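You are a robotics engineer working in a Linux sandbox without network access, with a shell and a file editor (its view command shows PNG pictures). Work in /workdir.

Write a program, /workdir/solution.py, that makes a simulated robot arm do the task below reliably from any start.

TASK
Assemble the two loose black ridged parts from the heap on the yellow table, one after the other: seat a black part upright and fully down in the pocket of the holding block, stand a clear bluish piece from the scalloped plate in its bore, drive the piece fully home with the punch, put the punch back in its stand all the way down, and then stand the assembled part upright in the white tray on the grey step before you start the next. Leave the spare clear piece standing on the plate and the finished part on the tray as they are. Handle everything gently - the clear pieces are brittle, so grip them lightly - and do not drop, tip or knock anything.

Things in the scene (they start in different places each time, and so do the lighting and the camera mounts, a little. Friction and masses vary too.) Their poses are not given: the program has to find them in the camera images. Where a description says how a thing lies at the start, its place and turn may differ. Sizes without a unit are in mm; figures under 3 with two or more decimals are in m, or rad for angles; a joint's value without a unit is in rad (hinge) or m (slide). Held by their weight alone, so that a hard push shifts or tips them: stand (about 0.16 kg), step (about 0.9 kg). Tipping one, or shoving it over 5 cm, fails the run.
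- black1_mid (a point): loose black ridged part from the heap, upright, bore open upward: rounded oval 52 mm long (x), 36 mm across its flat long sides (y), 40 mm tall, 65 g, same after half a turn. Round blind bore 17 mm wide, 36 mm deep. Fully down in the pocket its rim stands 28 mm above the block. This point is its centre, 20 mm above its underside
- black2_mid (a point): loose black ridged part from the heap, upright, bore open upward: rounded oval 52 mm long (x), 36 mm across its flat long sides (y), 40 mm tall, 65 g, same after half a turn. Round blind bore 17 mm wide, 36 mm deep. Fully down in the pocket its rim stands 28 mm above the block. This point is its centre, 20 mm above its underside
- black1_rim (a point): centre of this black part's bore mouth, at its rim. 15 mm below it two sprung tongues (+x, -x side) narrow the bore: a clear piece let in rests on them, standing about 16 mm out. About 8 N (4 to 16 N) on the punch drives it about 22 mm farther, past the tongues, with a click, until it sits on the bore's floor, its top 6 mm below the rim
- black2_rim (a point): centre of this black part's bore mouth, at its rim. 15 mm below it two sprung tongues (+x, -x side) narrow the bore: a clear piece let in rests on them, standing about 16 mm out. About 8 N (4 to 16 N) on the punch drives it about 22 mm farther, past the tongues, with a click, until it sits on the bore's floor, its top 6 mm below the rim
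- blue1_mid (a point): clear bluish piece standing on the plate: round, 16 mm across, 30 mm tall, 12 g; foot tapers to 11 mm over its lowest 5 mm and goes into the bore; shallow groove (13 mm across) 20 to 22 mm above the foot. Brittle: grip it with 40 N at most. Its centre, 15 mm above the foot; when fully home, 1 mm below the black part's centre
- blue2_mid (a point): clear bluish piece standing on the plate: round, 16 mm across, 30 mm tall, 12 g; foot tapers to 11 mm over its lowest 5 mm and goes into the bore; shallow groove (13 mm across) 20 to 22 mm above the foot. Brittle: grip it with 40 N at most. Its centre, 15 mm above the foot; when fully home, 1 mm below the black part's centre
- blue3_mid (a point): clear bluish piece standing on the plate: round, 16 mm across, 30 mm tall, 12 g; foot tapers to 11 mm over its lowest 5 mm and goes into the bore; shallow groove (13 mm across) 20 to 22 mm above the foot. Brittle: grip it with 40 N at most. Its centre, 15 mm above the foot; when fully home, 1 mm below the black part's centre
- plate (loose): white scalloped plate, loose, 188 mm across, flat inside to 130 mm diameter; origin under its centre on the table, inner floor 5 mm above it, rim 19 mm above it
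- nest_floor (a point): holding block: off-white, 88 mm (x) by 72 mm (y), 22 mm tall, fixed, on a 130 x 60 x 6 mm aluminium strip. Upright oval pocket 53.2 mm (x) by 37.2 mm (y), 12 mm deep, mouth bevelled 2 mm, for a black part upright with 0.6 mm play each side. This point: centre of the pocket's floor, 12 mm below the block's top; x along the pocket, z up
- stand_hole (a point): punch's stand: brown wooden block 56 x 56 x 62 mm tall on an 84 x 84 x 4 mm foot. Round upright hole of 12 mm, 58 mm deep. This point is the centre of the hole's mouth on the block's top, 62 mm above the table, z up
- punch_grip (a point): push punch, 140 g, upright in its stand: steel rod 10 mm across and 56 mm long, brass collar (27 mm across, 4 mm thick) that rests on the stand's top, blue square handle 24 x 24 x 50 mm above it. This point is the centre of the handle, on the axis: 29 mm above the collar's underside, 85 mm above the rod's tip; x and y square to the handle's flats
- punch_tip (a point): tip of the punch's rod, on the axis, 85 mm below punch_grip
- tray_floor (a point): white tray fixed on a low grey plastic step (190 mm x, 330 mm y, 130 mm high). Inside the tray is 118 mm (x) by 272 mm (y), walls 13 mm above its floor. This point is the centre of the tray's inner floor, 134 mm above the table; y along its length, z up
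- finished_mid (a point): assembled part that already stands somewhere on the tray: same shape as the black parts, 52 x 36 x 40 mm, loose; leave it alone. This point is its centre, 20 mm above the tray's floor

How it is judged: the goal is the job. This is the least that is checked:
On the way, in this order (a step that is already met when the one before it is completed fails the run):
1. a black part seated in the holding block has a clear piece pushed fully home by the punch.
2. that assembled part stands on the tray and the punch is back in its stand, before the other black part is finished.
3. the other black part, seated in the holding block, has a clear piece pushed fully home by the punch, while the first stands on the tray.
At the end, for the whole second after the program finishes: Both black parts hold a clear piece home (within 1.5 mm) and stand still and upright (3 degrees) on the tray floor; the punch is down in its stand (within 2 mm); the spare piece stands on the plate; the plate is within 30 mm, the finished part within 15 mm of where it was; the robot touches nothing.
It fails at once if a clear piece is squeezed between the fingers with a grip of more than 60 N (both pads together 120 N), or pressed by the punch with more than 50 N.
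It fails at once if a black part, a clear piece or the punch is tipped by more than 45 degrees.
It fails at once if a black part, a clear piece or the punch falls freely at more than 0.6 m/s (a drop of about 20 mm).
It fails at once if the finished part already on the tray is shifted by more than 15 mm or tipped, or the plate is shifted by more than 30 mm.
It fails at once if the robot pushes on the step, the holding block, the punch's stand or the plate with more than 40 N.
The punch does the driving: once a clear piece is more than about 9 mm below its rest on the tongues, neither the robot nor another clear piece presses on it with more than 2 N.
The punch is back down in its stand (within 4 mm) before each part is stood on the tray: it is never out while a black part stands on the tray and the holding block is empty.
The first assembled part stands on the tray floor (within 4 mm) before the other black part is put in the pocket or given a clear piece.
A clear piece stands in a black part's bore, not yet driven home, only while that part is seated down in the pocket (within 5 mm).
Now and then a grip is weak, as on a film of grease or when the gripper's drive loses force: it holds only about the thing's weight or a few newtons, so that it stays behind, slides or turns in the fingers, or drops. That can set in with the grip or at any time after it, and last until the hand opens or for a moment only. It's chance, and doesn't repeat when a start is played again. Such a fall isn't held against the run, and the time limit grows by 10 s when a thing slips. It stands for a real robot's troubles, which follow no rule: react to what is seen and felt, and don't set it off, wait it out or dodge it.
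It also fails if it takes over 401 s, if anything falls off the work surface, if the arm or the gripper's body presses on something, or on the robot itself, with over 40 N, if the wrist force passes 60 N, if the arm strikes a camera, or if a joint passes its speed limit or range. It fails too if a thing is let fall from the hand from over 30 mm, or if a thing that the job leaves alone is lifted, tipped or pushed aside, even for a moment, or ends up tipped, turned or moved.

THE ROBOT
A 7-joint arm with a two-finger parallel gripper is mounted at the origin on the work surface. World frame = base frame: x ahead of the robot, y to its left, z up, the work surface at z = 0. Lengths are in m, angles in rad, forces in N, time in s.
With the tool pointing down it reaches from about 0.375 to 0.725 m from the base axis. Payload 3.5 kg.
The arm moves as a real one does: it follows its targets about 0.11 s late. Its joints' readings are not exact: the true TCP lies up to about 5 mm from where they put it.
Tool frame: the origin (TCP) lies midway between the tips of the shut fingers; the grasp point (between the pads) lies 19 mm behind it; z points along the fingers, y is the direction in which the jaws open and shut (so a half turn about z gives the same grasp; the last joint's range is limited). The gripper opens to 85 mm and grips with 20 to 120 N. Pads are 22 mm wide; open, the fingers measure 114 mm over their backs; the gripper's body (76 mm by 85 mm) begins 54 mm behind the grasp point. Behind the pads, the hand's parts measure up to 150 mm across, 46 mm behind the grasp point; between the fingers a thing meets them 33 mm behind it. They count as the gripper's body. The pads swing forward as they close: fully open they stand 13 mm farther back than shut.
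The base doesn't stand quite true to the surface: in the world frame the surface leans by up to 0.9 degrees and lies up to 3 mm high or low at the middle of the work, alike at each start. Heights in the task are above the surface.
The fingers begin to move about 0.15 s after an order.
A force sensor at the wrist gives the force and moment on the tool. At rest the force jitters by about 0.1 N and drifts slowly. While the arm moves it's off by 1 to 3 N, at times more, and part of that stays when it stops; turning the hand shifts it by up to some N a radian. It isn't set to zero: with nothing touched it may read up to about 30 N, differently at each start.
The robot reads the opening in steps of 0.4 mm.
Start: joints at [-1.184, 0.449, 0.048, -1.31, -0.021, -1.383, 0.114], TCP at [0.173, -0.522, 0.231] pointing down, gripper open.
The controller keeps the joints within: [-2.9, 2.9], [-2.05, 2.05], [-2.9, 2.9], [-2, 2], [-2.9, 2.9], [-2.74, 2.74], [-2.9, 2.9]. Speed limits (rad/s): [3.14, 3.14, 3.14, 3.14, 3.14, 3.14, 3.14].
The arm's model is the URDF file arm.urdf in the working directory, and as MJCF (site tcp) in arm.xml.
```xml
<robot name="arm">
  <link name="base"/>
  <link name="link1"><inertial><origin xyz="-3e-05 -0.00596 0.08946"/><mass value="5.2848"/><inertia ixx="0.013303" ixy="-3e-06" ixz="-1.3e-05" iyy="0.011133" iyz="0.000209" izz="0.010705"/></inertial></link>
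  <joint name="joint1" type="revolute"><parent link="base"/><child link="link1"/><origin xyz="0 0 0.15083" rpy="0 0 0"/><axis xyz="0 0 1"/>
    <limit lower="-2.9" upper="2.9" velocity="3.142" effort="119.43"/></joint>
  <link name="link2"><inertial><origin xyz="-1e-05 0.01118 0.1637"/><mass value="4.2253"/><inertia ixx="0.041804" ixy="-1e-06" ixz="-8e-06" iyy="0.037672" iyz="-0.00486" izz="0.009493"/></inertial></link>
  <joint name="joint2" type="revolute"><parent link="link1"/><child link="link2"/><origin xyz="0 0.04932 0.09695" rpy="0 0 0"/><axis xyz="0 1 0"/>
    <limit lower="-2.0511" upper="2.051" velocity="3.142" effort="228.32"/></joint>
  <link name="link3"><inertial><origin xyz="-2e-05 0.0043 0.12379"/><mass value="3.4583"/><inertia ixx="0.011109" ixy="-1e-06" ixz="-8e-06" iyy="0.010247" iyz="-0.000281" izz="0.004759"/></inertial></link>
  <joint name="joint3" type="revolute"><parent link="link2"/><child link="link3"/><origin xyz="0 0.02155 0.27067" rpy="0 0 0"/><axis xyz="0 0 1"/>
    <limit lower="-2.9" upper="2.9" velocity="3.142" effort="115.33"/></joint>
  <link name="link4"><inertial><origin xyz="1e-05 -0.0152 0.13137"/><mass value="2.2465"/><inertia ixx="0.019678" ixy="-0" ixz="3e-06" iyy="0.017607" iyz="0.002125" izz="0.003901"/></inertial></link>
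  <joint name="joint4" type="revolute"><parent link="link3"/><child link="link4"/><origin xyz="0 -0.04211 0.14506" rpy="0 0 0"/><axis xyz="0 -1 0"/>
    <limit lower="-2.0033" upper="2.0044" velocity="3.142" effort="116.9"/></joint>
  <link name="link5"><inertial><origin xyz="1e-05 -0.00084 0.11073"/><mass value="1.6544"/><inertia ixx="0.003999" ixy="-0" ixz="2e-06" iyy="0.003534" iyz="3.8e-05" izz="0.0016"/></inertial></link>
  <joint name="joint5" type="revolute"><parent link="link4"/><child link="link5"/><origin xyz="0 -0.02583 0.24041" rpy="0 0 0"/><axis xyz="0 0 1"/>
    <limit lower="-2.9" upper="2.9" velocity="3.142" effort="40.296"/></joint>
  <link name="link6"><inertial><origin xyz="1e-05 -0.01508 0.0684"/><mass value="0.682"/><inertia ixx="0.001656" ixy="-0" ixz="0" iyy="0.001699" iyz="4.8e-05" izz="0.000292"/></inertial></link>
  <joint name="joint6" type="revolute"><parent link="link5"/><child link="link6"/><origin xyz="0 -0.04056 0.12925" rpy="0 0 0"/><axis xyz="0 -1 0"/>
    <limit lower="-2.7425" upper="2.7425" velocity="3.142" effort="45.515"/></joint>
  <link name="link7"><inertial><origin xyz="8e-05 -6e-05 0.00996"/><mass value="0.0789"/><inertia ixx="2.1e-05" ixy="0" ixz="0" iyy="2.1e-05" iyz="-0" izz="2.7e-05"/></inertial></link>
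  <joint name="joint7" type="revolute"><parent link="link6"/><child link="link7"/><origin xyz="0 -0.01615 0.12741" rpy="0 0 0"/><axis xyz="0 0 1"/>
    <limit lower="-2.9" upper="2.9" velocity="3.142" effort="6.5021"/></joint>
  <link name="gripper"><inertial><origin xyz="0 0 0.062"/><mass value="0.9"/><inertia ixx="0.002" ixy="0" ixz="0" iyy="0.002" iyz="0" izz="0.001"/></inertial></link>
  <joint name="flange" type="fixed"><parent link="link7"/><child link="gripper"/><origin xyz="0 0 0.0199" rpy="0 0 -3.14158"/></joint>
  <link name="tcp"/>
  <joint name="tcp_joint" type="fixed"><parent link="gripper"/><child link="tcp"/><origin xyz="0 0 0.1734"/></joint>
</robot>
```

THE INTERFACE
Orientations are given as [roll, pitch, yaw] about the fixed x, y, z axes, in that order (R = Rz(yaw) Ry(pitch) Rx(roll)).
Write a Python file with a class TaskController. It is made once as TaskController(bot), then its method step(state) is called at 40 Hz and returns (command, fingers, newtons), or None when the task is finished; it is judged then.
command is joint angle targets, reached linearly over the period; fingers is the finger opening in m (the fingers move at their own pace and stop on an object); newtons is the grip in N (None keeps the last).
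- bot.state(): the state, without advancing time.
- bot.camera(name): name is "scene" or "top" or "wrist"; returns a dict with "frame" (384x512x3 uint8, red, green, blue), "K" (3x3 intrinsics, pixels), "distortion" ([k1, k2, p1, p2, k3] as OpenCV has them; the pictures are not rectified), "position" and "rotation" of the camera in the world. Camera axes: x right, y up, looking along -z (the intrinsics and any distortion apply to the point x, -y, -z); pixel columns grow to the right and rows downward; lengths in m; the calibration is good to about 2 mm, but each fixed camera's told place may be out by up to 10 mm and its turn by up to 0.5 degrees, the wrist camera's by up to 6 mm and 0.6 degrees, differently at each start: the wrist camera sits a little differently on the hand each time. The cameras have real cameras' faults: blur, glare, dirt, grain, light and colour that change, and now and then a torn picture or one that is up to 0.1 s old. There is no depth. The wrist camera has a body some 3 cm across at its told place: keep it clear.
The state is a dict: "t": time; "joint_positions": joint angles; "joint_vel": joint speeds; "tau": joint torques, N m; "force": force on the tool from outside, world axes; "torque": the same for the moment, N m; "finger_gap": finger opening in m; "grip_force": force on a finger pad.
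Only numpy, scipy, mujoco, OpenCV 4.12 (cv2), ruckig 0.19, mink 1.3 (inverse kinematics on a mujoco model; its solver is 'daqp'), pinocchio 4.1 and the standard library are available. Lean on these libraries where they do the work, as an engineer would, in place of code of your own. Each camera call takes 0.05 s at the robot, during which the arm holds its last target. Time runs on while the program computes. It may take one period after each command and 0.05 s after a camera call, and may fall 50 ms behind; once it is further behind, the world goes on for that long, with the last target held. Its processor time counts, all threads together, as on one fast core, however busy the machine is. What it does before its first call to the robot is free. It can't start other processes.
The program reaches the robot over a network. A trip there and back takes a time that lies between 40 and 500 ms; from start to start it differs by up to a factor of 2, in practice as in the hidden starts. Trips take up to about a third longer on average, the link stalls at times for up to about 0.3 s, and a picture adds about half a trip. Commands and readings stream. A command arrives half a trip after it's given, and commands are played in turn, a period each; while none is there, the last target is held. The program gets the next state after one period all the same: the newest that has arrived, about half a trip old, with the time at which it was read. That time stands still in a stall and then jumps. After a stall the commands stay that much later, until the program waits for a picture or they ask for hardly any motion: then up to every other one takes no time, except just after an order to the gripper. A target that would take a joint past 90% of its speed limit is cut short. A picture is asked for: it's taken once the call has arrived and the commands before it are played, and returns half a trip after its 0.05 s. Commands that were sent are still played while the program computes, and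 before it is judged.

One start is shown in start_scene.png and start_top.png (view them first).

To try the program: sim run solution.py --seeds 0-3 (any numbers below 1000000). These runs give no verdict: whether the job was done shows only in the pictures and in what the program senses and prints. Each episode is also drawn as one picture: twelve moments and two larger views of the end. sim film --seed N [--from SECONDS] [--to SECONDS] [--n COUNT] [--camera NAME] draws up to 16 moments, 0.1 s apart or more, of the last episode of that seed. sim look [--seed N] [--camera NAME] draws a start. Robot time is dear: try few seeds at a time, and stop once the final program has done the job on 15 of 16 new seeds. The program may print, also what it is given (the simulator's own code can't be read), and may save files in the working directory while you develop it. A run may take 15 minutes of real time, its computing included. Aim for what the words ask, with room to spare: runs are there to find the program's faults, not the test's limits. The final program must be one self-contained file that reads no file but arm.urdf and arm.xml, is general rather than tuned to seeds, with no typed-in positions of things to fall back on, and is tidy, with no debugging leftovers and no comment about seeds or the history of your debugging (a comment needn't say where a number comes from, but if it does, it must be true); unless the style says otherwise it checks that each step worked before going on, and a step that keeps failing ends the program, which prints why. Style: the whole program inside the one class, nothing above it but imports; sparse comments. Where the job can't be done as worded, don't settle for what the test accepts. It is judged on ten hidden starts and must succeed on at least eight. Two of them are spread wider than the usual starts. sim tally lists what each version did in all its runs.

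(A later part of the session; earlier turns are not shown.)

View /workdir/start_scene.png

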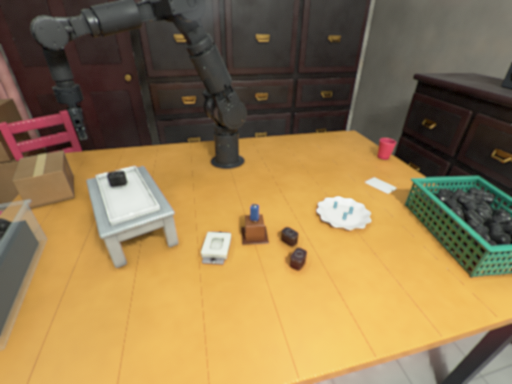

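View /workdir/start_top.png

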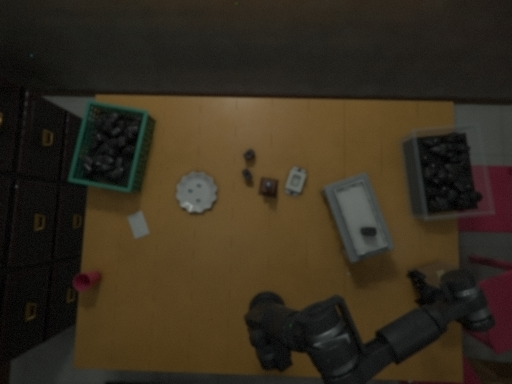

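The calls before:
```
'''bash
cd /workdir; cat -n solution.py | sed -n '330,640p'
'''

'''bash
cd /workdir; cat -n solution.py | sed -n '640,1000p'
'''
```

```text
   330	        told = Rotation.from_euler("xyz", shot["rotation"]).as_matrix() * [1, -1, -1]
   331	        view = {"image": shot["frame"].astype(np.float32), "K": np.array(shot["K"]),
   332	                "distortion": np.array(shot["distortion"]), "q": q,
   333	                "mount": (rot.T @ (shot["position"] - p), rot.T @ told)}
   334	        view["p"], view["R"] = self.camera_pose(view, self.cal)
   335	        return view
   336	
   337	    def camera_pose(self, view, cal):
   338	        p, rot = self.tool(view["q"], cal)
   339	        shift, turn = view["mount"]
   340	        return p + rot @ (shift + cal[:3]), rot @ turn @ Rotation.from_rotvec(cal[3:6]).as_matrix()
   341	
   342	    @staticmethod
   343	    def project(view, xy, z):
   344	        """Pixel coordinates of points, and which of them the fingers cannot hide."""
   345	        x, y, depth = np.moveaxis((np.dstack([xy, z + 0 * xy[..., 0]]) - view["p"]) @ view["R"], -1, 0)
   346	        x, y = x / np.maximum(depth, 0.01), y / np.maximum(depth, 0.01)
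   347	        r2 = np.minimum(x * x + y * y, 2)
   348	        k1, k2, p1, p2, k3 = view["distortion"]
   349	        radial = 1 + r2 * (k1 + r2 * (k2 + r2 * k3))
   350	        K = view["K"]
   351	        u = K[0, 0] * (x * radial + 2 * p1 * x * y + p2 * (r2 + 2 * x * x)) + K[0, 2]
   352	        v = K[1, 1] * (y * radial + 2 * p2 * x * y + p1 * (r2 + 2 * y * y)) + K[1, 2]
   353	        clear = (u > 3) & (u < 508) & (v > 3) & ((v < 236) | ((v < 325) & (abs(u - 256) < 70)))
   354	        return u.astype(np.float32), v.astype(np.float32), clear
   355	
   356	    @staticmethod
   357	    def colour_maps(view):
   358	        """Soft colour classes, measured against the table's colour in the same picture."""
   359	        if "maps" not in view:
   360	            def ramp(x, low, high):
   361	                return np.clip((x - low) / (high - low), 0, 1).astype(np.float32)
   362	
   363	            image = cv2.GaussianBlur(view["image"], (0, 0), 1.0)
   364	            r, g, b = cv2.split(image)
   365	            sample = image[:250:4, ::4].reshape(-1, 3)
   366	            ratio = (sample[:, 2] + 4) / (sample[:, 0] + 4)
   367	            table = np.median(sample[ratio <= max(0.75, np.percentile(ratio, 5))], axis=0)
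   368	            tint = min((table[2] + 4) / (table[0] + 4), 0.7)
   369	            pale = ramp((b + 4) / (r + 4), 0.65 * tint + 0.315, 0.25 * tint + 0.675)
   370	            hue = (g - b + 2) / np.maximum(r - b + 2, 1) * (table[0] - table[2]) / max(table[1] - table[2], 1)
   371	            view["maps"] = {
   372	                "pale": pale,
   373	                "white": pale * ramp(g / table[0], 0.33, 0.55),
   374	                "black": np.maximum(pale, ramp((r - b) / (table[0] - table[2]), 0.3, 0.1))
   375	                * ramp(g / table[0], 0.75, 0.35),
   376	                "dark": ramp(g / np.percentile(g[:240], 90), 0.8, 0.2),
   377	                "brown": ramp(hue, 0.9, 0.7) * ramp(r - b, 4, 12),
   378	                "blue": ramp((b - 0.5 * (g + r)) / (b + 15), 0.08, 0.28),
   379	                "cyan": ramp(cv2.morphologyEx((g + b - 2 * r) / (g + b + 20), cv2.MORPH_TOPHAT, np.ones((55, 55))),
   380	                             0.04, 0.16),
   381	            }
   382	        return view["maps"]
   383	
   384	    def mosaic(self, views, colour, grid, z):
   385	        total, count = np.zeros((2, *grid.shape[:2]), np.float32)
   386	        for view in views:
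   387	            u, v, clear = self.project(view, grid, z)
   388	            total += clear * cv2.remap(self.colour_maps(view)[colour], u, v, cv2.INTER_LINEAR)
   389	            count += clear
   390	        return total / np.maximum(count, 1)
   391	
   392	    @staticmethod
   393	    def grid(centre, half, cell):
   394	        x, y = (np.arange(c - h, c + h, cell) for c, h in zip(centre[:2], np.broadcast_to(half, 2)))
   395	        return np.dstack(np.meshgrid(x, y))
   396	
   397	    def match(self, views, kind, grid, weight, base=0.0, colour=None):
   398	        """The best pose of a kind of thing on the grid, and its score."""
   399	        usual, z, size, corner, surround, symmetry = self.FILTERS[kind]
   400	        seen = self.mosaic(views, colour or usual, grid, base + z)
   401	        cell = grid[0, 1, 0] - grid[0, 0, 0]
   402	        n = int((np.hypot(*size) / 2 + surround) / cell) + 1
   403	        patch = np.dstack(np.meshgrid(*[np.arange(-n, n + 1) * cell] * 2))
   404	        best = (None, -1)
   405	        for yaw in np.arange(0, symmetry + 0.01, np.radians(6)):
   406	            d = self.box_distance(patch, np.array([0, 0, yaw]), size, corner)
   407	            inside = np.clip(0.5 - d / cell, 0, 1)
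   408	            around = np.clip(0.5 - (d - surround) / cell, 0, 1) - inside
   409	            kernel = (inside / inside.sum() - around / around.sum()).astype(np.float32)
   410	            score = cv2.filter2D(seen, -1, kernel, borderType=cv2.BORDER_CONSTANT) * weight
   411	            i = np.unravel_index(score.argmax(), score.shape)
   412	            if score[i] > best[1]:
   413	                best = (np.r_[grid[i], yaw], score[i])
   414	        return best
   415	
   416	    @staticmethod
   417	    def outline(half, power, count):
   418	        """Evenly spaced points on a superellipse, and their normals."""
   419	        a = (np.arange(1000) + 0.5) * np.pi / 500
   420	        p = np.c_[np.cos(a), np.sin(a)]
   421	        p /= np.linalg.norm(p / half, power, axis=1, keepdims=True)
   422	        length = np.cumsum(np.linalg.norm(p - np.roll(p, 1, axis=0), axis=1))
   423	        p = p[np.searchsorted(length, (np.arange(count) + 0.5) / count * length[-1])]
   424	        n = np.sign(p) * np.abs(p / half) ** (power - 1) / half
   425	        return p, n / np.linalg.norm(n, axis=1, keepdims=True)
   426	
   427	    def contour(self, kind):
   428	        """Model edges: points, normals, top, bottom, and which are ridges or of either sign."""
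   429	        half, power, top, bottom, _ = self.SHAPES[kind]
   430	        p, n = self.outline(half, power, 64)
   431	        rows = [np.c_[p, n, np.tile([top, bottom, 0, 0], (64, 1))]]
   432	        if kind == "part":  # the bright bevel round the bore
   433	            rows.append(np.c_[(*self.outline((0.0102, 0.0102), 2, 40), np.tile([top, top, 1, 0], (40, 1)))])
   434	        if kind == "nest":  # the strip sticks out at both ends
   435	            rows[0][:, 7] = abs(p[:, 1]) < 0.032
   436	            strip = np.c_[(*self.outline((0.065, 0.030), 40, 80), np.tile([0.006, 0, 0, 0], (80, 1)))]
   437	            rows.append(strip[abs(strip[:, 0]) > 0.05])
   438	        rows = np.vstack(rows)
   439	        return rows[:, :2], rows[:, 2:4], rows[:, 4], rows[:, 5], rows[:, 6] > 0, rows[:, 7] > 0
   440	
   441	    def fit(self, view, kind, pose, base):
   442	        """Fits a thing's outline to the edges near a pose; returns the pose and the share that agrees."""
   443	        points, normals, top, bottom, ridge, unsigned = self.contour(kind)
   444	        pose, grow = np.array(pose, float), np.zeros(2)
   445	        pixel = (view["p"][2] - base - top[0]) / view["K"][0, 0]
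   446	        for span in (5, 3, 2, 2):
   447	            c, s = np.cos(pose[2]), np.sin(pose[2])
   448	            p, n = points @ [[c, s], [-s, c]], normals @ [[c, s], [-s, c]]
   449	            side_seen = ((view["p"][:2] - pose[:2] - p) * n).sum(axis=1) > 0
   450	            along = np.arange(-span - 3, span + 3.01, 0.25) * pixel
   451	            xy = (pose[:2] + p + n * grow[ridge * 1, None])[:, None] + n[:, None] * along[:, None]
   452	            u, v, clear = self.project(view, xy, base + np.where(side_seen, bottom, top)[:, None])
   453	            colours = cv2.remap(view["image"], u, v, cv2.INTER_CUBIC)
   454	            grey = colours.mean(axis=2)
   455	            edge = gaussian_filter1d(colours @ np.float32(self.SHAPES[kind][4]), 3, order=1)
   456	            edge[ridge] = -8 * gaussian_filter1d(grey, 3.5, order=2)[ridge]
   457	            edge[unsigned] = abs(gaussian_filter1d(grey, 3, order=1))[unsigned]
   458	            i = edge[:, 12:-12].argmax(axis=1) + 12
   459	            before, peak, after = (edge[np.arange(len(i)), i + k] for k in (-1, 0, 1))
   460	            bend = np.minimum(before - 2 * peak + after, -1e-6)
   461	            offset = along[i] + 0.25 * pixel * np.clip(0.5 * (before - after) / bend, -1, 1)
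   462	            found = clear[:, len(along) // 2] & (peak > 0.05) & (peak >= np.maximum(before, after))
   463	            if found.sum() < 20:
   464	                return pose, 0.0
   465	            weight = strength = found * np.clip(peak / np.median(peak[found]), 0, 1)
   466	            A = np.c_[n, p[:, 0] * n[:, 1] - p[:, 1] * n[:, 0], ~ridge, ridge]
   467	            for scale in (2, 1, 0.6, 0.5):
   468	                x = np.linalg.solve((A.T * weight) @ A + np.diag([1e-3, 1e-3, 1e-6, 2, 2]),
   469	                                    (A.T * weight) @ offset - np.r_[0, 0, 0, 2 * grow])
   470	                miss = (offset - A @ x) / pixel
   471	                weight = strength / (1 + (miss / scale) ** 2) ** 2
   472	            pose, grow = pose + x[:3], grow + x[3:]
   473	        return pose, (found & (abs(miss) < 0.7)).mean()
   474	
   475	    def find(self, view, thing, radius=0.025):
   476	        """A thing's pose in a close view, or None if it is not near where it was."""
   477	        grid = self.grid(thing.pose, radius + max(self.FILTERS[thing.kind][2]) / 2 + 0.015, 0.0015)
   478	        weight = np.linalg.norm(grid - thing.pose[:2], axis=2) < radius
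   479	        for other in self.things:
   480	            if other.kind == thing.kind and other is not thing:
   481	                weight &= np.linalg.norm(grid - other.pose[:2], axis=2) > 0.02
   482	        colour = "dark" if thing.kind == "part" and thing.base > 0 else None
   483	        pose, score = self.match([view], thing.kind, grid, weight, thing.base, colour)
   484	        fits = [self.fit(view, thing.kind, start, thing.base) for start in (pose, thing.pose)]
   485	        pose, share = fits[int(fits[1][1] > fits[0][1] + 0.05)]
   486	        return pose if share > (0.55 if score > 0.15 else 0.75) else None
   487	
   488	    def look(self, xy, z, turn=None, lean=0.0):
   489	        """Takes a picture with the camera over a place, or looking at it with the hand leaning."""
   490	        azimuth = np.arctan2(xy[1], xy[0])
   491	        yaw = azimuth + (np.clip(self.pose[3] - azimuth, -1.6, 1.6) if turn is None else turn)
   492	        ahead = np.array([np.cos(yaw), np.sin(yaw)])
   493	        back = 0.03 + z * np.tan(lean) if lean else 0.075
   494	        pose = np.r_[xy[:2] - back * ahead, z, yaw, lean * ahead[1], -lean * ahead[0]]
   495	        self.opening = self.OPEN
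   496	        for _ in range(100):
   497	            pose[2] = max(z, self.safe_height(pose))
   498	            radius = np.linalg.norm(pose[:2])
   499	            if radius > 0.38 and self.reachable(pose, 0.76):
   500	                break
   501	            pose[:2] *= 1.01 if radius < 0.5 else 0.99
   502	        yield from self.travel(pose)
   503	        return (yield from self.picture())
   504	
   505	    def locate(self, thing, turn=None, radius=0.025):
   506	        """Measures a thing from right above it."""
   507	        z = thing.base + self.SHAPES[thing.kind][2] + 0.05
   508	        for attempt in range(4):
   509	            view = yield from self.look(thing.pose, z, turn)
   510	            pose = self.find(view, thing, radius)
   511	            if pose is not None:
   512	                centred = np.linalg.norm(pose[:2] - thing.pose[:2]) < 0.012
   513	                thing.pose = pose
   514	                if centred or attempt == 3:
   515	                    return view
   516	            elif attempt:
   517	                turn, z = 0.9 * (-1) ** attempt, z + 0.03
   518	        raise self.Failure(f"the {thing.kind} is not to be seen where it should be")
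   519	
   520	    # ---- finding the things and calibrating
   521	
   522	    def survey(self, shift):
   523	        views = []
   524	        for azimuth in np.array([-0.72, -0.24, 0.24, 0.72]) + shift:
   525	            c, s = np.cos(azimuth), np.sin(azimuth)
   526	            yield from self.travel(np.array([0.53 * c, 0.53 * s, 0.46, azimuth, 0.2 * s, -0.2 * c]))
   527	            views.append((yield from self.picture()))
   528	        self.things = []
   529	        grid = self.grid((0.50, 0), (0.42, 0.8), 0.004)
   530	        radius = np.linalg.norm(grid, axis=2)
   531	        free = (radius > 0.33) & (radius < 0.78)
   532	
   533	        def spot(kind, least, rivals=1, evidence=1):
   534	            weight, candidates = free * evidence, []
   535	            for _ in range(rivals):
   536	                pose, score = self.match(views, kind, grid, weight)
   537	                weight = weight * (np.linalg.norm(grid - pose[:2], axis=2) > 0.05)
   538	                if rivals > 1:
   539	                    score *= max(self.fit(view, kind, pose, 0.0)[1] for view in views)
   540	                candidates.append((score, pose))
   541	            score, pose = max(candidates, key=lambda c: c[0])
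   542	            if score < least:
   543	                raise self.Setback(f"no {kind} found on the table")
   544	            for size, corner, _ in self.SOLIDS[kind]:
   545	                free[self.box_distance(grid, pose, size, corner) < 0.02] = False
   546	            self.things.append(self.Thing(kind, pose))
   547	            return self.things[-1]
   548	
   549	        wood = np.clip(cv2.blur(self.mosaic(views, "brown", grid, 0.04), (15, 15)) / 0.3, 0.25, 1)
   550	        self.stool = spot("step", 0.3)
   551	        self.plate = spot("plate", 0.3)
   552	        self.nest = spot("nest", 0.2, rivals=3)
   553	        self.punch = spot("punch", 0.04, evidence=wood)
   554	        self.stand = self.Thing("stand", self.punch.pose)
   555	        self.things.append(self.stand)
   556	        free &= np.linalg.norm(grid - self.stand.pose[:2], axis=2) > 0.055
   557	        self.parts = [spot("part", 0.12, rivals=n) for n in (3, 2)]
   558	        return views
   559	
   560	    def find_pieces(self, view):
   561	        grid = self.grid(self.plate.pose, 0.1, 0.0015)
   562	        free = np.linalg.norm(grid - self.plate.pose[:2], axis=2) < 0.08
   563	        self.pieces = []
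   564	        for _ in range(3):
   565	            pose, score = self.match([view], "piece", grid, free, 0.005)
   566	            if score < 0.2:
   567	                raise self.Setback("fewer than three pieces found on the plate")
   568	            free &= np.linalg.norm(grid - pose[:2], axis=2) > 0.02
   569	            self.pieces.append(self.Thing("piece", pose, 0.005))
   570	        self.things += self.pieces
   571	
   572	    def calibrate(self, views):
   573	        """Finds the camera's mount, the joint offsets and the table from many views of the things."""
   574	        view = yield from self.look(self.plate.pose, 0.17, 0.0)
   575	        self.find_pieces(view)
   576	        close = [(view, self.pieces), ((yield from self.look(self.plate.pose, 0.08, 1.5)), self.pieces)]
   577	        for part, turn in zip(sorted(self.parts, key=lambda t: -t.pose[1]), (1.0, 0.0)):
   578	            close.append(((yield from self.look(part.pose, 0.12, turn)), [part]))
   579	        punch_view = yield from self.look(self.punch.pose, 0.17, 0.0)
   580	        for turn, lean in ((1.57, 0), (1.57, 0.35), (0, -0.3), (-1.57, 0.35), (-1.57, 0)):
   581	            close.append(((yield from self.look(self.nest.pose, 0.17, turn, lean)), [self.nest]))
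   582	        sightings = []
   583	        for view, things in close:
   584	            for thing in things:
   585	                pose = self.find(view, thing, 0.03)
   586	                if pose is not None:
   587	                    sightings.append((thing, view, pose))
   588	        views = views + [punch_view] + [view for view, _ in close]
   589	        for _ in range(2):
   590	            if len(sightings) < 6:
   591	                raise self.Setback("too little was recognised in the close views")
   592	            self.adjust(sightings, views)
   593	            sightings = []
   594	            for thing in (self.nest, *self.parts, *self.pieces):
   595	                for view in views:
   596	                    if np.linalg.norm(thing.pose[:2] - view["p"][:2]) < 0.6 * view["p"][2]:
   597	                        pose, share = self.fit(view, thing.kind, thing.pose, thing.base)
   598	                        if share > 0.65:
   599	                            sightings.append((thing, view, pose))
   600	        error = self.adjust(sightings, views)
   601	        seen = [thing for thing, _, _ in sightings]
   602	        if seen.count(self.nest) < 3 or not all(t in seen for t in self.parts + self.pieces):
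   603	            raise self.Setback("not every thing was recognised in the close views")
   604	        if error > 0.0004:
   605	            raise self.Setback("the views do not agree well enough to calibrate the camera")
   606	        pose = self.find(punch_view, self.punch, 0.035)
   607	        if pose is None:
   608	            yield from self.locate(self.punch, radius=0.035)
   609	        else:
   610	            self.punch.pose = pose
   611	        self.stand.pose = self.punch.pose
   612	
   613	    def adjust(self, sightings, views):
   614	        """Bundle adjustment of the calibration and the things' places; returns the typical miss."""
   615	        things = list(dict.fromkeys(thing for thing, _, _ in sightings))
   616	        which = np.array([things.index(thing) for thing, _, _ in sightings])
   617	        camera = np.array([[v is view for v in views].index(True) for _, view, _ in sightings])
   618	        edge_height = {"part": 0.040, "nest": 0.017, "piece": 0.018}
   619	        z = np.array([thing.base + edge_height[thing.kind] for thing, _, _ in sightings])
   620	        rays = np.array([(np.r_[pose[:2], h] - view["p"]) @ view["R"] for (_, view, pose), h in zip(sightings, z)])
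   621	        spread = np.repeat([0.004, 0.007, 0.003, 0.003, 0.01], [3, 3, 7, 1, 2])
   622	
   623	        def misses(x):
   624	            p, rot = (np.array(a)[camera] for a in zip(*(self.camera_pose(v, x[:16]) for v in views)))
   625	            ray = np.einsum("nij,nj->ni", rot, rays)
   626	            hit = p[:, :2] + ray[:, :2] * ((z - p[:, 2]) / ray[:, 2])[:, None]
   627	            miss = (hit - x[16:].reshape(-1, 2)[which]) * 0.3 / p[:, 2:]
   628	            return np.r_[miss.ravel() / 0.00015, x[:16] / spread]
   629	
   630	        start = np.concatenate([self.cal] + [thing.pose[:2] for thing in things])
   631	        result = least_squares(misses, start, loss="soft_l1", f_scale=1.5, x_scale=1e-3, ftol=1e-4, max_nfev=25)
   632	        self.cal = result.x[:16]
   633	        self.pose = self.hand_pose(self.q)
   634	        for view in views:
   635	            view["p"], view["R"] = self.camera_pose(view, self.cal)
   636	        for thing, xy in zip(things, result.x[16:].reshape(-1, 2)):
   637	            symmetry = self.FILTERS[thing.kind][5] or np.pi
   638	            turns = [self.wrap(pose[2] - thing.pose[2], symmetry) for t, _, pose in sightings if t is thing]
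   639	            thing.pose = np.r_[xy, thing.pose[2] + np.median(turns)]
   640	        return 0.00015 * np.percentile(abs(result.fun[:-16]), 70)
```

```text
   640	        return 0.00015 * np.percentile(abs(result.fun[:-16]), 70)
   641	
   642	    def inspect_tray(self):
   643	        stool = self.stool
   644	        azimuth = np.arctan2(stool.pose[1], stool.pose[0])
   645	        turn = self.wrap(stool.pose[2] - azimuth, np.pi)
   646	        view = yield from self.look(stool.pose, 0.36, turn, 0.2)
   647	        pose, share = self.fit(view, "step", stool.pose, 0.0)
   648	        if share > 0.3:
   649	            stool.pose = pose
   650	        grid = self.grid(stool.pose, 0.2, 0.003)
   651	        inside = self.box_distance(grid, stool.pose, (0.118, 0.272), 0) < -0.012
   652	        pose, score = self.match([view], "part", grid, inside, self.TRAY, "dark")
   653	        if score < 0.15:
   654	            raise self.Setback("the finished part is not to be seen on the tray")
   655	        fitted, share = self.fit(view, "part", pose, self.TRAY)
   656	        self.things.append(self.Thing("part", fitted if share > 0.5 else pose, self.TRAY))
   657	
   658	    def free_place(self):
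   659	        """The pose on the tray with the most room for a part and the fingers, leaving room for the next."""
   660	        def placed(points, poses):
   661	            turn = np.exp(1j * poses[:, 2:])
   662	            return (poses[:, :2] @ [[1], [1j]] + turn * (points @ [1, 1j]))[..., None].view(float)
   663	
   664	        local = self.grid((0, 0), (0.0321, 0.1121), 0.008).reshape(-1, 2)
   665	        centres = placed(local, self.stool.pose[None])[0]
   666	        radius = np.linalg.norm(centres, axis=1)
   667	        centres = centres[(radius > 0.38) & (radius < 0.718)]
   668	        poses = np.array([[*c, self.stool.pose[2] + k * np.pi / 4] for c in centres for k in range(4)]).reshape(-1, 3)
   669	        body = self.outline(*self.SHAPES["part"][:2], 16)[0]
   670	        fingers = [(x, y) for x in (-0.011, 0.011) for y in (-0.040, 0.040)]
   671	        swept = placed(np.r_[body, fingers], poses)
   672	
   673	        def room(other):
   674	            return self.box_distance(swept, other, *self.SOLIDS["part"][0][:2]).min(axis=1)
   675	
   676	        walls = -self.box_distance(swept[:, :16], self.stool.pose, (0.118, 0.272), 0).max(axis=1)
   677	        standing = [thing for thing in self.things if self.on_tray(thing)]
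   678	        merit = np.minimum(np.min([walls] + [room(thing.pose) for thing in standing], axis=0), 0.02)
   679	        best = np.argsort(0.003 * np.linalg.norm(poses[:, :2], axis=1) - merit)[:400]
   680	        poses, swept, merit = poses[best], swept[best], merit[best]
   681	        if len(standing) == 1:
   682	            merit = np.minimum(merit, [np.minimum(room(pose), merit).max() for pose in poses])
   683	        if not merit.size or merit.max() < 0.003:
   684	            raise self.Failure("there is no room on the tray within reach")
   685	        return poses[merit.argmax()]
   686	
   687	    def explore(self, shifts):
   688	        self.cal = np.zeros(16)
   689	        self.pose = self.hand_pose(self.q)
   690	        views = yield from self.survey(next(shifts))
   691	        yield from self.calibrate(views)
   692	        yield from self.inspect_tray()
   693	
   694	    # ---- handling
   695	
   696	    def top_face(self, view, hangs, moved):
   697	        """The held thing's top as it would look hanging so far below the fingertips, normalised."""
   698	        kind = self.held.kind
   699	        image = cv2.GaussianBlur(view["image"], (0, 0), 1.0)
   700	        image -= cv2.GaussianBlur(image, (0, 0), 5)
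   701	        # In changed light a part is known by its ends, in the same light better by its bore alone.
   702	        part = (0.031, 0.008) if moved else (0.015, 0.013)
   703	        half = {"part": part, "punch": (0.013, 0.009), "piece": (0.012, 0.004)}[kind]
   704	        p, rot = self.tool(view["q"], self.cal)
   705	        xy = p[:2] + self.grid((0, 0), half, 0.0005).reshape(-1, 2) @ rot[:2, :2].T
   706	        top = p[2] + self.SHAPES[kind][2] - hangs
   707	        u, v, _ = self.project(view, np.tile(xy, (len(hangs), 1, 1)), top[:, None])
   708	        faces = cv2.remap(image, u, v, cv2.INTER_LINEAR)
   709	        faces = (faces - faces.mean(axis=1, keepdims=True)).reshape(len(hangs), -1)
   710	        return faces / (np.linalg.norm(faces, axis=1, keepdims=True) + 1e-6)
   711	
   712	    def check_held(self):
   713	        if self.lost_at is not None:
   714	            raise self.Setback(f"the {self.held.kind} slipped out of the fingers")
   715	
   716	    def watch_slide(self, moved=True):
   717	        """Looks at the held thing; returns how far it slid down, or None if that cannot be made out."""
   718	        for _ in range(2):
   719	            view = yield from self.picture()
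   720	            self.check_held()
   721	            at_grip = self.GRASPS[self.held.kind][2]
   722	            hangs = np.arange(at_grip - 0.015, self.SHAPES[self.held.kind][2], 0.00025)
   723	            likeness = self.top_face(view, hangs, moved) @ self.top_face(self.grip_view, np.array([at_grip]), moved)[0]
   724	            hang = hangs[likeness.argmax()]
   725	            slide, rival = hang - self.hang, likeness[abs(hangs - hang) > 0.004].max()
   726	            if likeness.max() > max(0.3, rival + 0.17):
   727	                self.hang = hang
   728	                return slide
   729	        return None
   730	
   731	    def grip(self, thing):
   732	        width, _, self.hang, self.newtons = self.GRASPS[thing.kind]
   733	        yield from self.fingers(width - 0.004, 0.04)
   734	        self.opening = 0.0
   735	        for _ in range(60):
   736	            if self.state["grip_force"] > 0.7 * self.newtons:
   737	                break
   738	            yield
   739	        self.held = thing
   740	        self.grip_view = yield from self.picture()
   741	        return abs(self.state["finger_gap"] - width) < 0.004 and self.state["grip_force"] > 0.6 * self.newtons
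   742	
   743	    def comes_along(self, doubt):
   744	        """Lifts a little to see that the thing follows; if not, sets it down again."""
   745	        z = self.pose[2]
   746	        yield from self.move_z(z + 0.005, 0.3)
   747	        slide = yield from self.watch_slide(moved=False)
   748	        if doubt:
   749	            follows = slide is not None and abs(slide) < 0.0015 and self.state["grip_force"] > 0.6 * self.newtons
   750	        else:
   751	            follows = slide is None or slide < 0.002
   752	        if not follows:
   753	            yield from self.tare()
   754	            yield from self.feel_down(z + 0.005, z, 2.5)
   755	            yield from self.relax()
   756	        return follows
   757	
   758	    def let_go(self, opening):
   759	        self.held = self.lost_at = None
   760	        self.opening = min(self.state["finger_gap"], opening)
   761	        yield from self.fingers(opening, 0.04)
   762	        for _ in range(80):
   763	            if self.state["finger_gap"] > opening - 0.003:
   764	                return
   765	            yield
   766	        raise self.Failure("the fingers do not open")
   767	
   768	    def release(self):
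   769	        thing = self.held
   770	        yield from self.let_go(self.GRASPS[thing.kind][1])
   771	        yield from self.move_z(max(self.pose[2], thing.base + self.SHAPES[thing.kind][2] + 0.016), 0.6)
   772	
   773	    def pick(self, thing):
   774	        """Grasps a thing just located and lifts it clear of its support; returns the hand's pose there."""
   775	        _, opening, height, _ = self.GRASPS[thing.kind]
   776	        count = {"part": 2, "punch": 4, "piece": 24}[thing.kind]
   777	        yaws = thing.pose[2] + np.arange(count) * 2 * np.pi / count
   778	        pose = self.hand_at(thing.pose, thing.base + height, yaws, opening, [thing])
   779	        self.opening = opening
   780	        yield from self.travel(self.at_height(pose, thing.base + self.SHAPES[thing.kind][2] + 0.012))
   781	        yield from self.wait(0.15)
   782	        yield from self.move(pose, 0.3)
   783	        if (yield from self.grip(thing)) and (yield from self.comes_along(doubt=True)):
   784	            return pose
   785	        yield from self.release()
   786	        raise self.Setback(f"the grip on the {thing.kind} did not hold")
   787	
   788	    def carry(self, pose, mouth):
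   789	        """Brings the held thing to hang just over the height mouth."""
   790	        yield from self.travel(self.at_height(pose, mouth + self.hang + 0.017))
   791	        self.check_held()
   792	        if self.held.kind == "piece":  # too clear to make out against another background
   793	            yield from self.move_z(mouth + self.hang + 0.009, 0.4)
   794	        elif (yield from self.watch_slide()) is not None:
   795	            yield from self.move_z(mouth + self.hang + 0.004, 0.4)
   796	        yield from self.tare()
   797	        self.check_held()
   798	
   799	    def insert(self, floor, depth, limit, deepest=None):
   800	        """Feels the held thing down into an opening, trying beside it if it lands on the rim."""
   801	        aim = self.pose.copy()
   802	        across = self.hand_rotation(aim)[:2, :2]
   803	        for offset in ((0, 0), (1.5, 0), (-1.5, 0), (3, 0), (-3, 0), (0, 1.3), (0, -1.3), (4.5, 0), (-4.5, 0)):
   804	            yield from self.move(np.r_[aim[:2] + across @ offset * 0.001, self.pose[2:]], 0.2)
   805	            z = floor + self.hang
   806	            hit = yield from self.feel_down(z + 0.0015, deepest or z - 0.004, limit)
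   807	            short = self.measured()[2] - z
   808	            yield from self.relax()
   809	            self.check_held()
   810	            if hit and short > depth and self.held.kind != "piece":
   811	                short -= (yield from self.watch_slide()) or 0
   812	            if not hit or short < depth:
   813	                return
   814	            yield from self.move_z(max(self.pose[2], z + depth) + 0.003, 0.2)
   815	            yield from self.tare()
   816	        raise self.Failure(f"the {self.held.kind} does not go in")
   817	
   818	    def recover(self):
   819	        """Finds a thing that fell from the fingers, if it has stayed upright."""
   820	        thing, where = self.held, self.lost_at
   821	        self.held = self.lost_at = None
   822	        yield from self.move_z(self.pose[2] + 0.02)
   823	        if thing.kind == "punch":
   824	            yield from self.locate(thing)
   825	            return
   826	        if thing.kind == "piece" and np.linalg.norm(where[:2] - self.nest.pose[:2]) < 0.01:
   827	            if self.blueness((yield from self.look(self.nest.pose, 0.1))) > 0.09:
   828	                thing.pose, thing.base = self.nest.pose.copy(), self.POCKET + 0.025
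   829	                return
   830	        self.things.remove(thing)
   831	        view = yield from self.look(where, max(0.15, self.pose[2]))
   832	        self.things.append(thing)
   833	        supports = {"part": (0, self.POCKET, 0.022, self.TRAY), "piece": (0, 0.005, 0.022)}
   834	        found = []
   835	        for base in supports[thing.kind]:
   836	            thing.pose, thing.base = np.r_[where[:2], thing.pose[2]], base
   837	            pose = self.find(view, thing, 0.06)
   838	            if pose is not None:
   839	                found.append((abs(base - self.support(pose)), base, pose))
   840	        if not found:
   841	            raise self.Failure(f"the {thing.kind} fell and does not stand upright")
   842	        _, _, thing.pose = min(found, key=lambda f: f[0])
   843	        thing.base = self.support(thing.pose)
   844	        yield from self.locate(thing)
   845	
   846	    def support(self, pose):
   847	        """The height of whatever a thing at this place stands on."""
   848	        def within(other, size, corner=0.0):
   849	            return self.box_distance(pose[:2], other.pose, size, corner) < 0
   850	
   851	        if within(self.nest, (0.006, 0.006)):
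   852	            return self.POCKET
   853	        if within(self.nest, (0.088, 0.072)):
   854	            return 0.022
   855	        if within(self.stool, (0.190, 0.330)):
   856	            return self.TRAY
   857	        return 0.005 if within(self.plate, (0.13, 0.13), 0.065) else 0.0
   858	
   859	    # ---- the job
   860	
   861	    def in_pocket(self, part):
   862	        turn = self.wrap(part.pose[2] - self.nest.pose[2], np.pi)
   863	        return np.linalg.norm(part.pose[:2] - self.nest.pose[:2]) < 0.0018 and abs(turn) < 0.07
   864	
   865	    def seat(self, part):
   866	        yield from self.locate(part)
   867	        if self.in_pocket(part):
   868	            part.base = self.POCKET
   869	            return
   870	        yield from self.pick(part)
   871	        yaws = self.nest.pose[2] + np.array([0, np.pi])
   872	        pose = self.hand_at(self.nest.pose, self.POCKET + self.hang, yaws, self.GRASPS["part"][1], [self.nest])
   873	        yield from self.carry(pose, 0.022)
   874	        yield from self.insert(self.POCKET, 0.007, 3)
   875	        part.pose, part.base = self.nest.pose.copy(), self.POCKET
   876	        yield from self.release()
   877	        yield from self.locate(part)
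   878	        if not self.in_pocket(part):
   879	            part.base = 0.020
   880	            raise self.Setback("the part is not down in the pocket")
   881	
   882	    def blueness(self, view):
   883	        """How much bluer the seated part's bore is than the face round it: a piece standing out shows."""
   884	        grid = self.grid(self.nest.pose, 0.017, 0.001)
   885	        u, v, _ = self.project(view, grid, self.POCKET + 0.048)
   886	        r, g, b = cv2.split(cv2.remap(view["image"], u, v, cv2.INTER_LINEAR))
   887	        radius = np.linalg.norm(grid - self.nest.pose[:2], axis=2)
   888	        tint = (g + b - 2 * r) / (g + b + 20)
   889	        blue = np.median(tint[radius < 0.006]) - np.median(tint[(radius > 0.012) & (radius < 0.016)])
   890	        return blue
   891	
   892	    def load(self, part, piece):
   893	        rim, rest = part.base + 0.040, part.base + 0.025
   894	        if np.linalg.norm(piece.pose[:2] - part.pose[:2]) > 0.004:
   895	            yield from self.locate(piece)
   896	            yield from self.pick(piece)
   897	            yaws = self.pose[3] + np.arange(12) * np.pi / 6
   898	            yield from self.carry(self.hand_at(part.pose, rest + self.hang, yaws, 0.028, [part]), rim)
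   899	            yield from self.insert(rest, 0.010, 1.5, rim + 0.0015)
   900	            piece.pose, piece.base = part.pose.copy(), rest
   901	            yield from self.release()
   902	        for turn in (None, 0.8, -0.8):
   903	            if self.blueness((yield from self.look(part.pose, 0.1, turn))) > 0.09:
   904	                return
   905	        raise self.Failure("no clear piece is to be seen in the bore")
   906	
   907	    def press(self, part, piece):
   908	        """Drives the piece down until it stands on the bore's floor, and lifts the punch off it."""
   909	        home = part.base + 0.034 - 0.006
   910	        for limit in (20, 24, 28, 30):
   911	            z = home + self.hang
   912	            hit = yield from self.feel_down(z + 0.002, z - 0.010, limit, comply=False)
   913	            stop = self.measured()[2]
   914	            yield from self.move_z(stop, 0.3)
   915	            yield from self.watch_slide()
   916	            short = stop - self.hang - home
   917	            if hit and short < 0.0035:
   918	                self.things.remove(piece)
   919	                return
   920	            yield from self.move_z(stop + 0.002, 0.3)
   921	            yield from self.tare()
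   922	        raise self.Failure("the piece does not go home")
   923	
   924	    def lift_off(self, tip):
   925	        """Lifts the punch off the piece, gripping it afresh if it stays behind."""
   926	        width, _, height, _ = self.GRASPS["punch"]
   927	        for _ in range(4):
   928	            if (yield from self.comes_along(doubt=False)):
   929	                return
   930	            yield from self.let_go(width + 0.008)
   931	            yield from self.move_z(tip - 0.006 + height, 0.5)
   932	            yield from self.grip(self.punch)
   933	        raise self.Failure("the punch cannot be gripped firmly")
   934	
   935	    def drive(self, part, piece):
   936	        yield from self.locate(self.punch)
   937	        if piece not in self.things:  # already driven home, and the punch has dropped back into its stand
   938	            return
   939	        home = yield from self.pick(self.punch)
   940	        yield from self.move_z(0.056 + self.hang + 0.017, 0.6)
   941	        yaws = home[3] + np.arange(12) * np.pi / 6
   942	        pose = self.hand_at(part.pose, part.base + 0.028 + self.hang, yaws, 0.024, [part, piece])
   943	        yield from self.carry(pose, piece.base + 0.030 - 0.006)
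   944	        yield from self.press(part, piece)
   945	        yield from self.lift_off(part.base + 0.034)
   946	        yield from self.stow(home)
   947	
   948	    def stow(self, pose):
   949	        """Puts the punch back where it was taken from; its tip is 6 mm above the table there."""
   950	        yield from self.carry(pose, 0.056)
   951	        yield from self.insert(0.046, 0.0, 3, 0.048 + min(self.hang, pose[2]))
   952	        yield from self.move_z(self.hang + 0.012, 0.2)
   953	        yield from self.tare()
   954	        hit = yield from self.feel_down(self.hang + 0.0015, self.hang - 0.007, 3)
   955	        yield from self.relax()
   956	        if self.pose[2] - self.hang > 0.002:
   957	            yield from self.watch_slide()
   958	        self.check_held()
   959	        if self.pose[2] - self.hang > 0.003:
   960	            raise self.Failure("the punch does not go down in its stand")
   961	        yield from self.release()
   962	
   963	    def on_tray(self, part):
   964	        return part.base == self.TRAY and self.box_distance(part.pose[:2], self.stool.pose, (0.118, 0.272), 0) < -0.016
   965	
   966	    def shelve(self, part):
   967	        yield from self.locate(part)
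   968	        if self.on_tray(part):
   969	            return
   970	        place = self.free_place()
   971	        yield from self.pick(part)
   972	        yaws = place[2] + np.array([0, np.pi])
   973	        pose = self.hand_at(place, self.TRAY + self.hang, yaws, self.GRASPS["part"][1], [self.stool])
   974	        yield from self.carry(pose, self.TRAY + 0.003)
   975	        z = self.TRAY + self.hang
   976	        hit = yield from self.feel_down(z + 0.003, z - 0.008, 2.5)
   977	        yield from self.relax()
   978	        self.check_held()
   979	        part.pose, part.base = pose[[0, 1, 3]], self.TRAY
   980	        yield from self.release()
   981	        yield from self.locate(part)
   982	        if not self.on_tray(part):
   983	            raise self.Setback("the part does not stand on the tray's floor")
   984	
   985	    def persist(self, action, *args):
   986	        for _ in range(5):
   987	            try:
   988	                return (yield from action(*args))
   989	            except self.Setback as why:
   990	                print(f"{self.state['t']:.0f} s: {why}")
   991	                if self.held:
   992	                    yield from self.recover()
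   993	        raise self.Failure(f"the step '{action.__name__}' keeps failing")
   994	
   995	    def run(self):
   996	        yield from self.persist(self.explore, iter((0, 0.15, -0.15, 0.08, -0.08)))
   997	        for part, piece in zip(self.parts, self.pieces):
   998	            yield from self.persist(self.seat, part)
   999	            yield from self.persist(self.load, part, piece)
  1000	            yield from self.persist(self.drive, part, piece)
```

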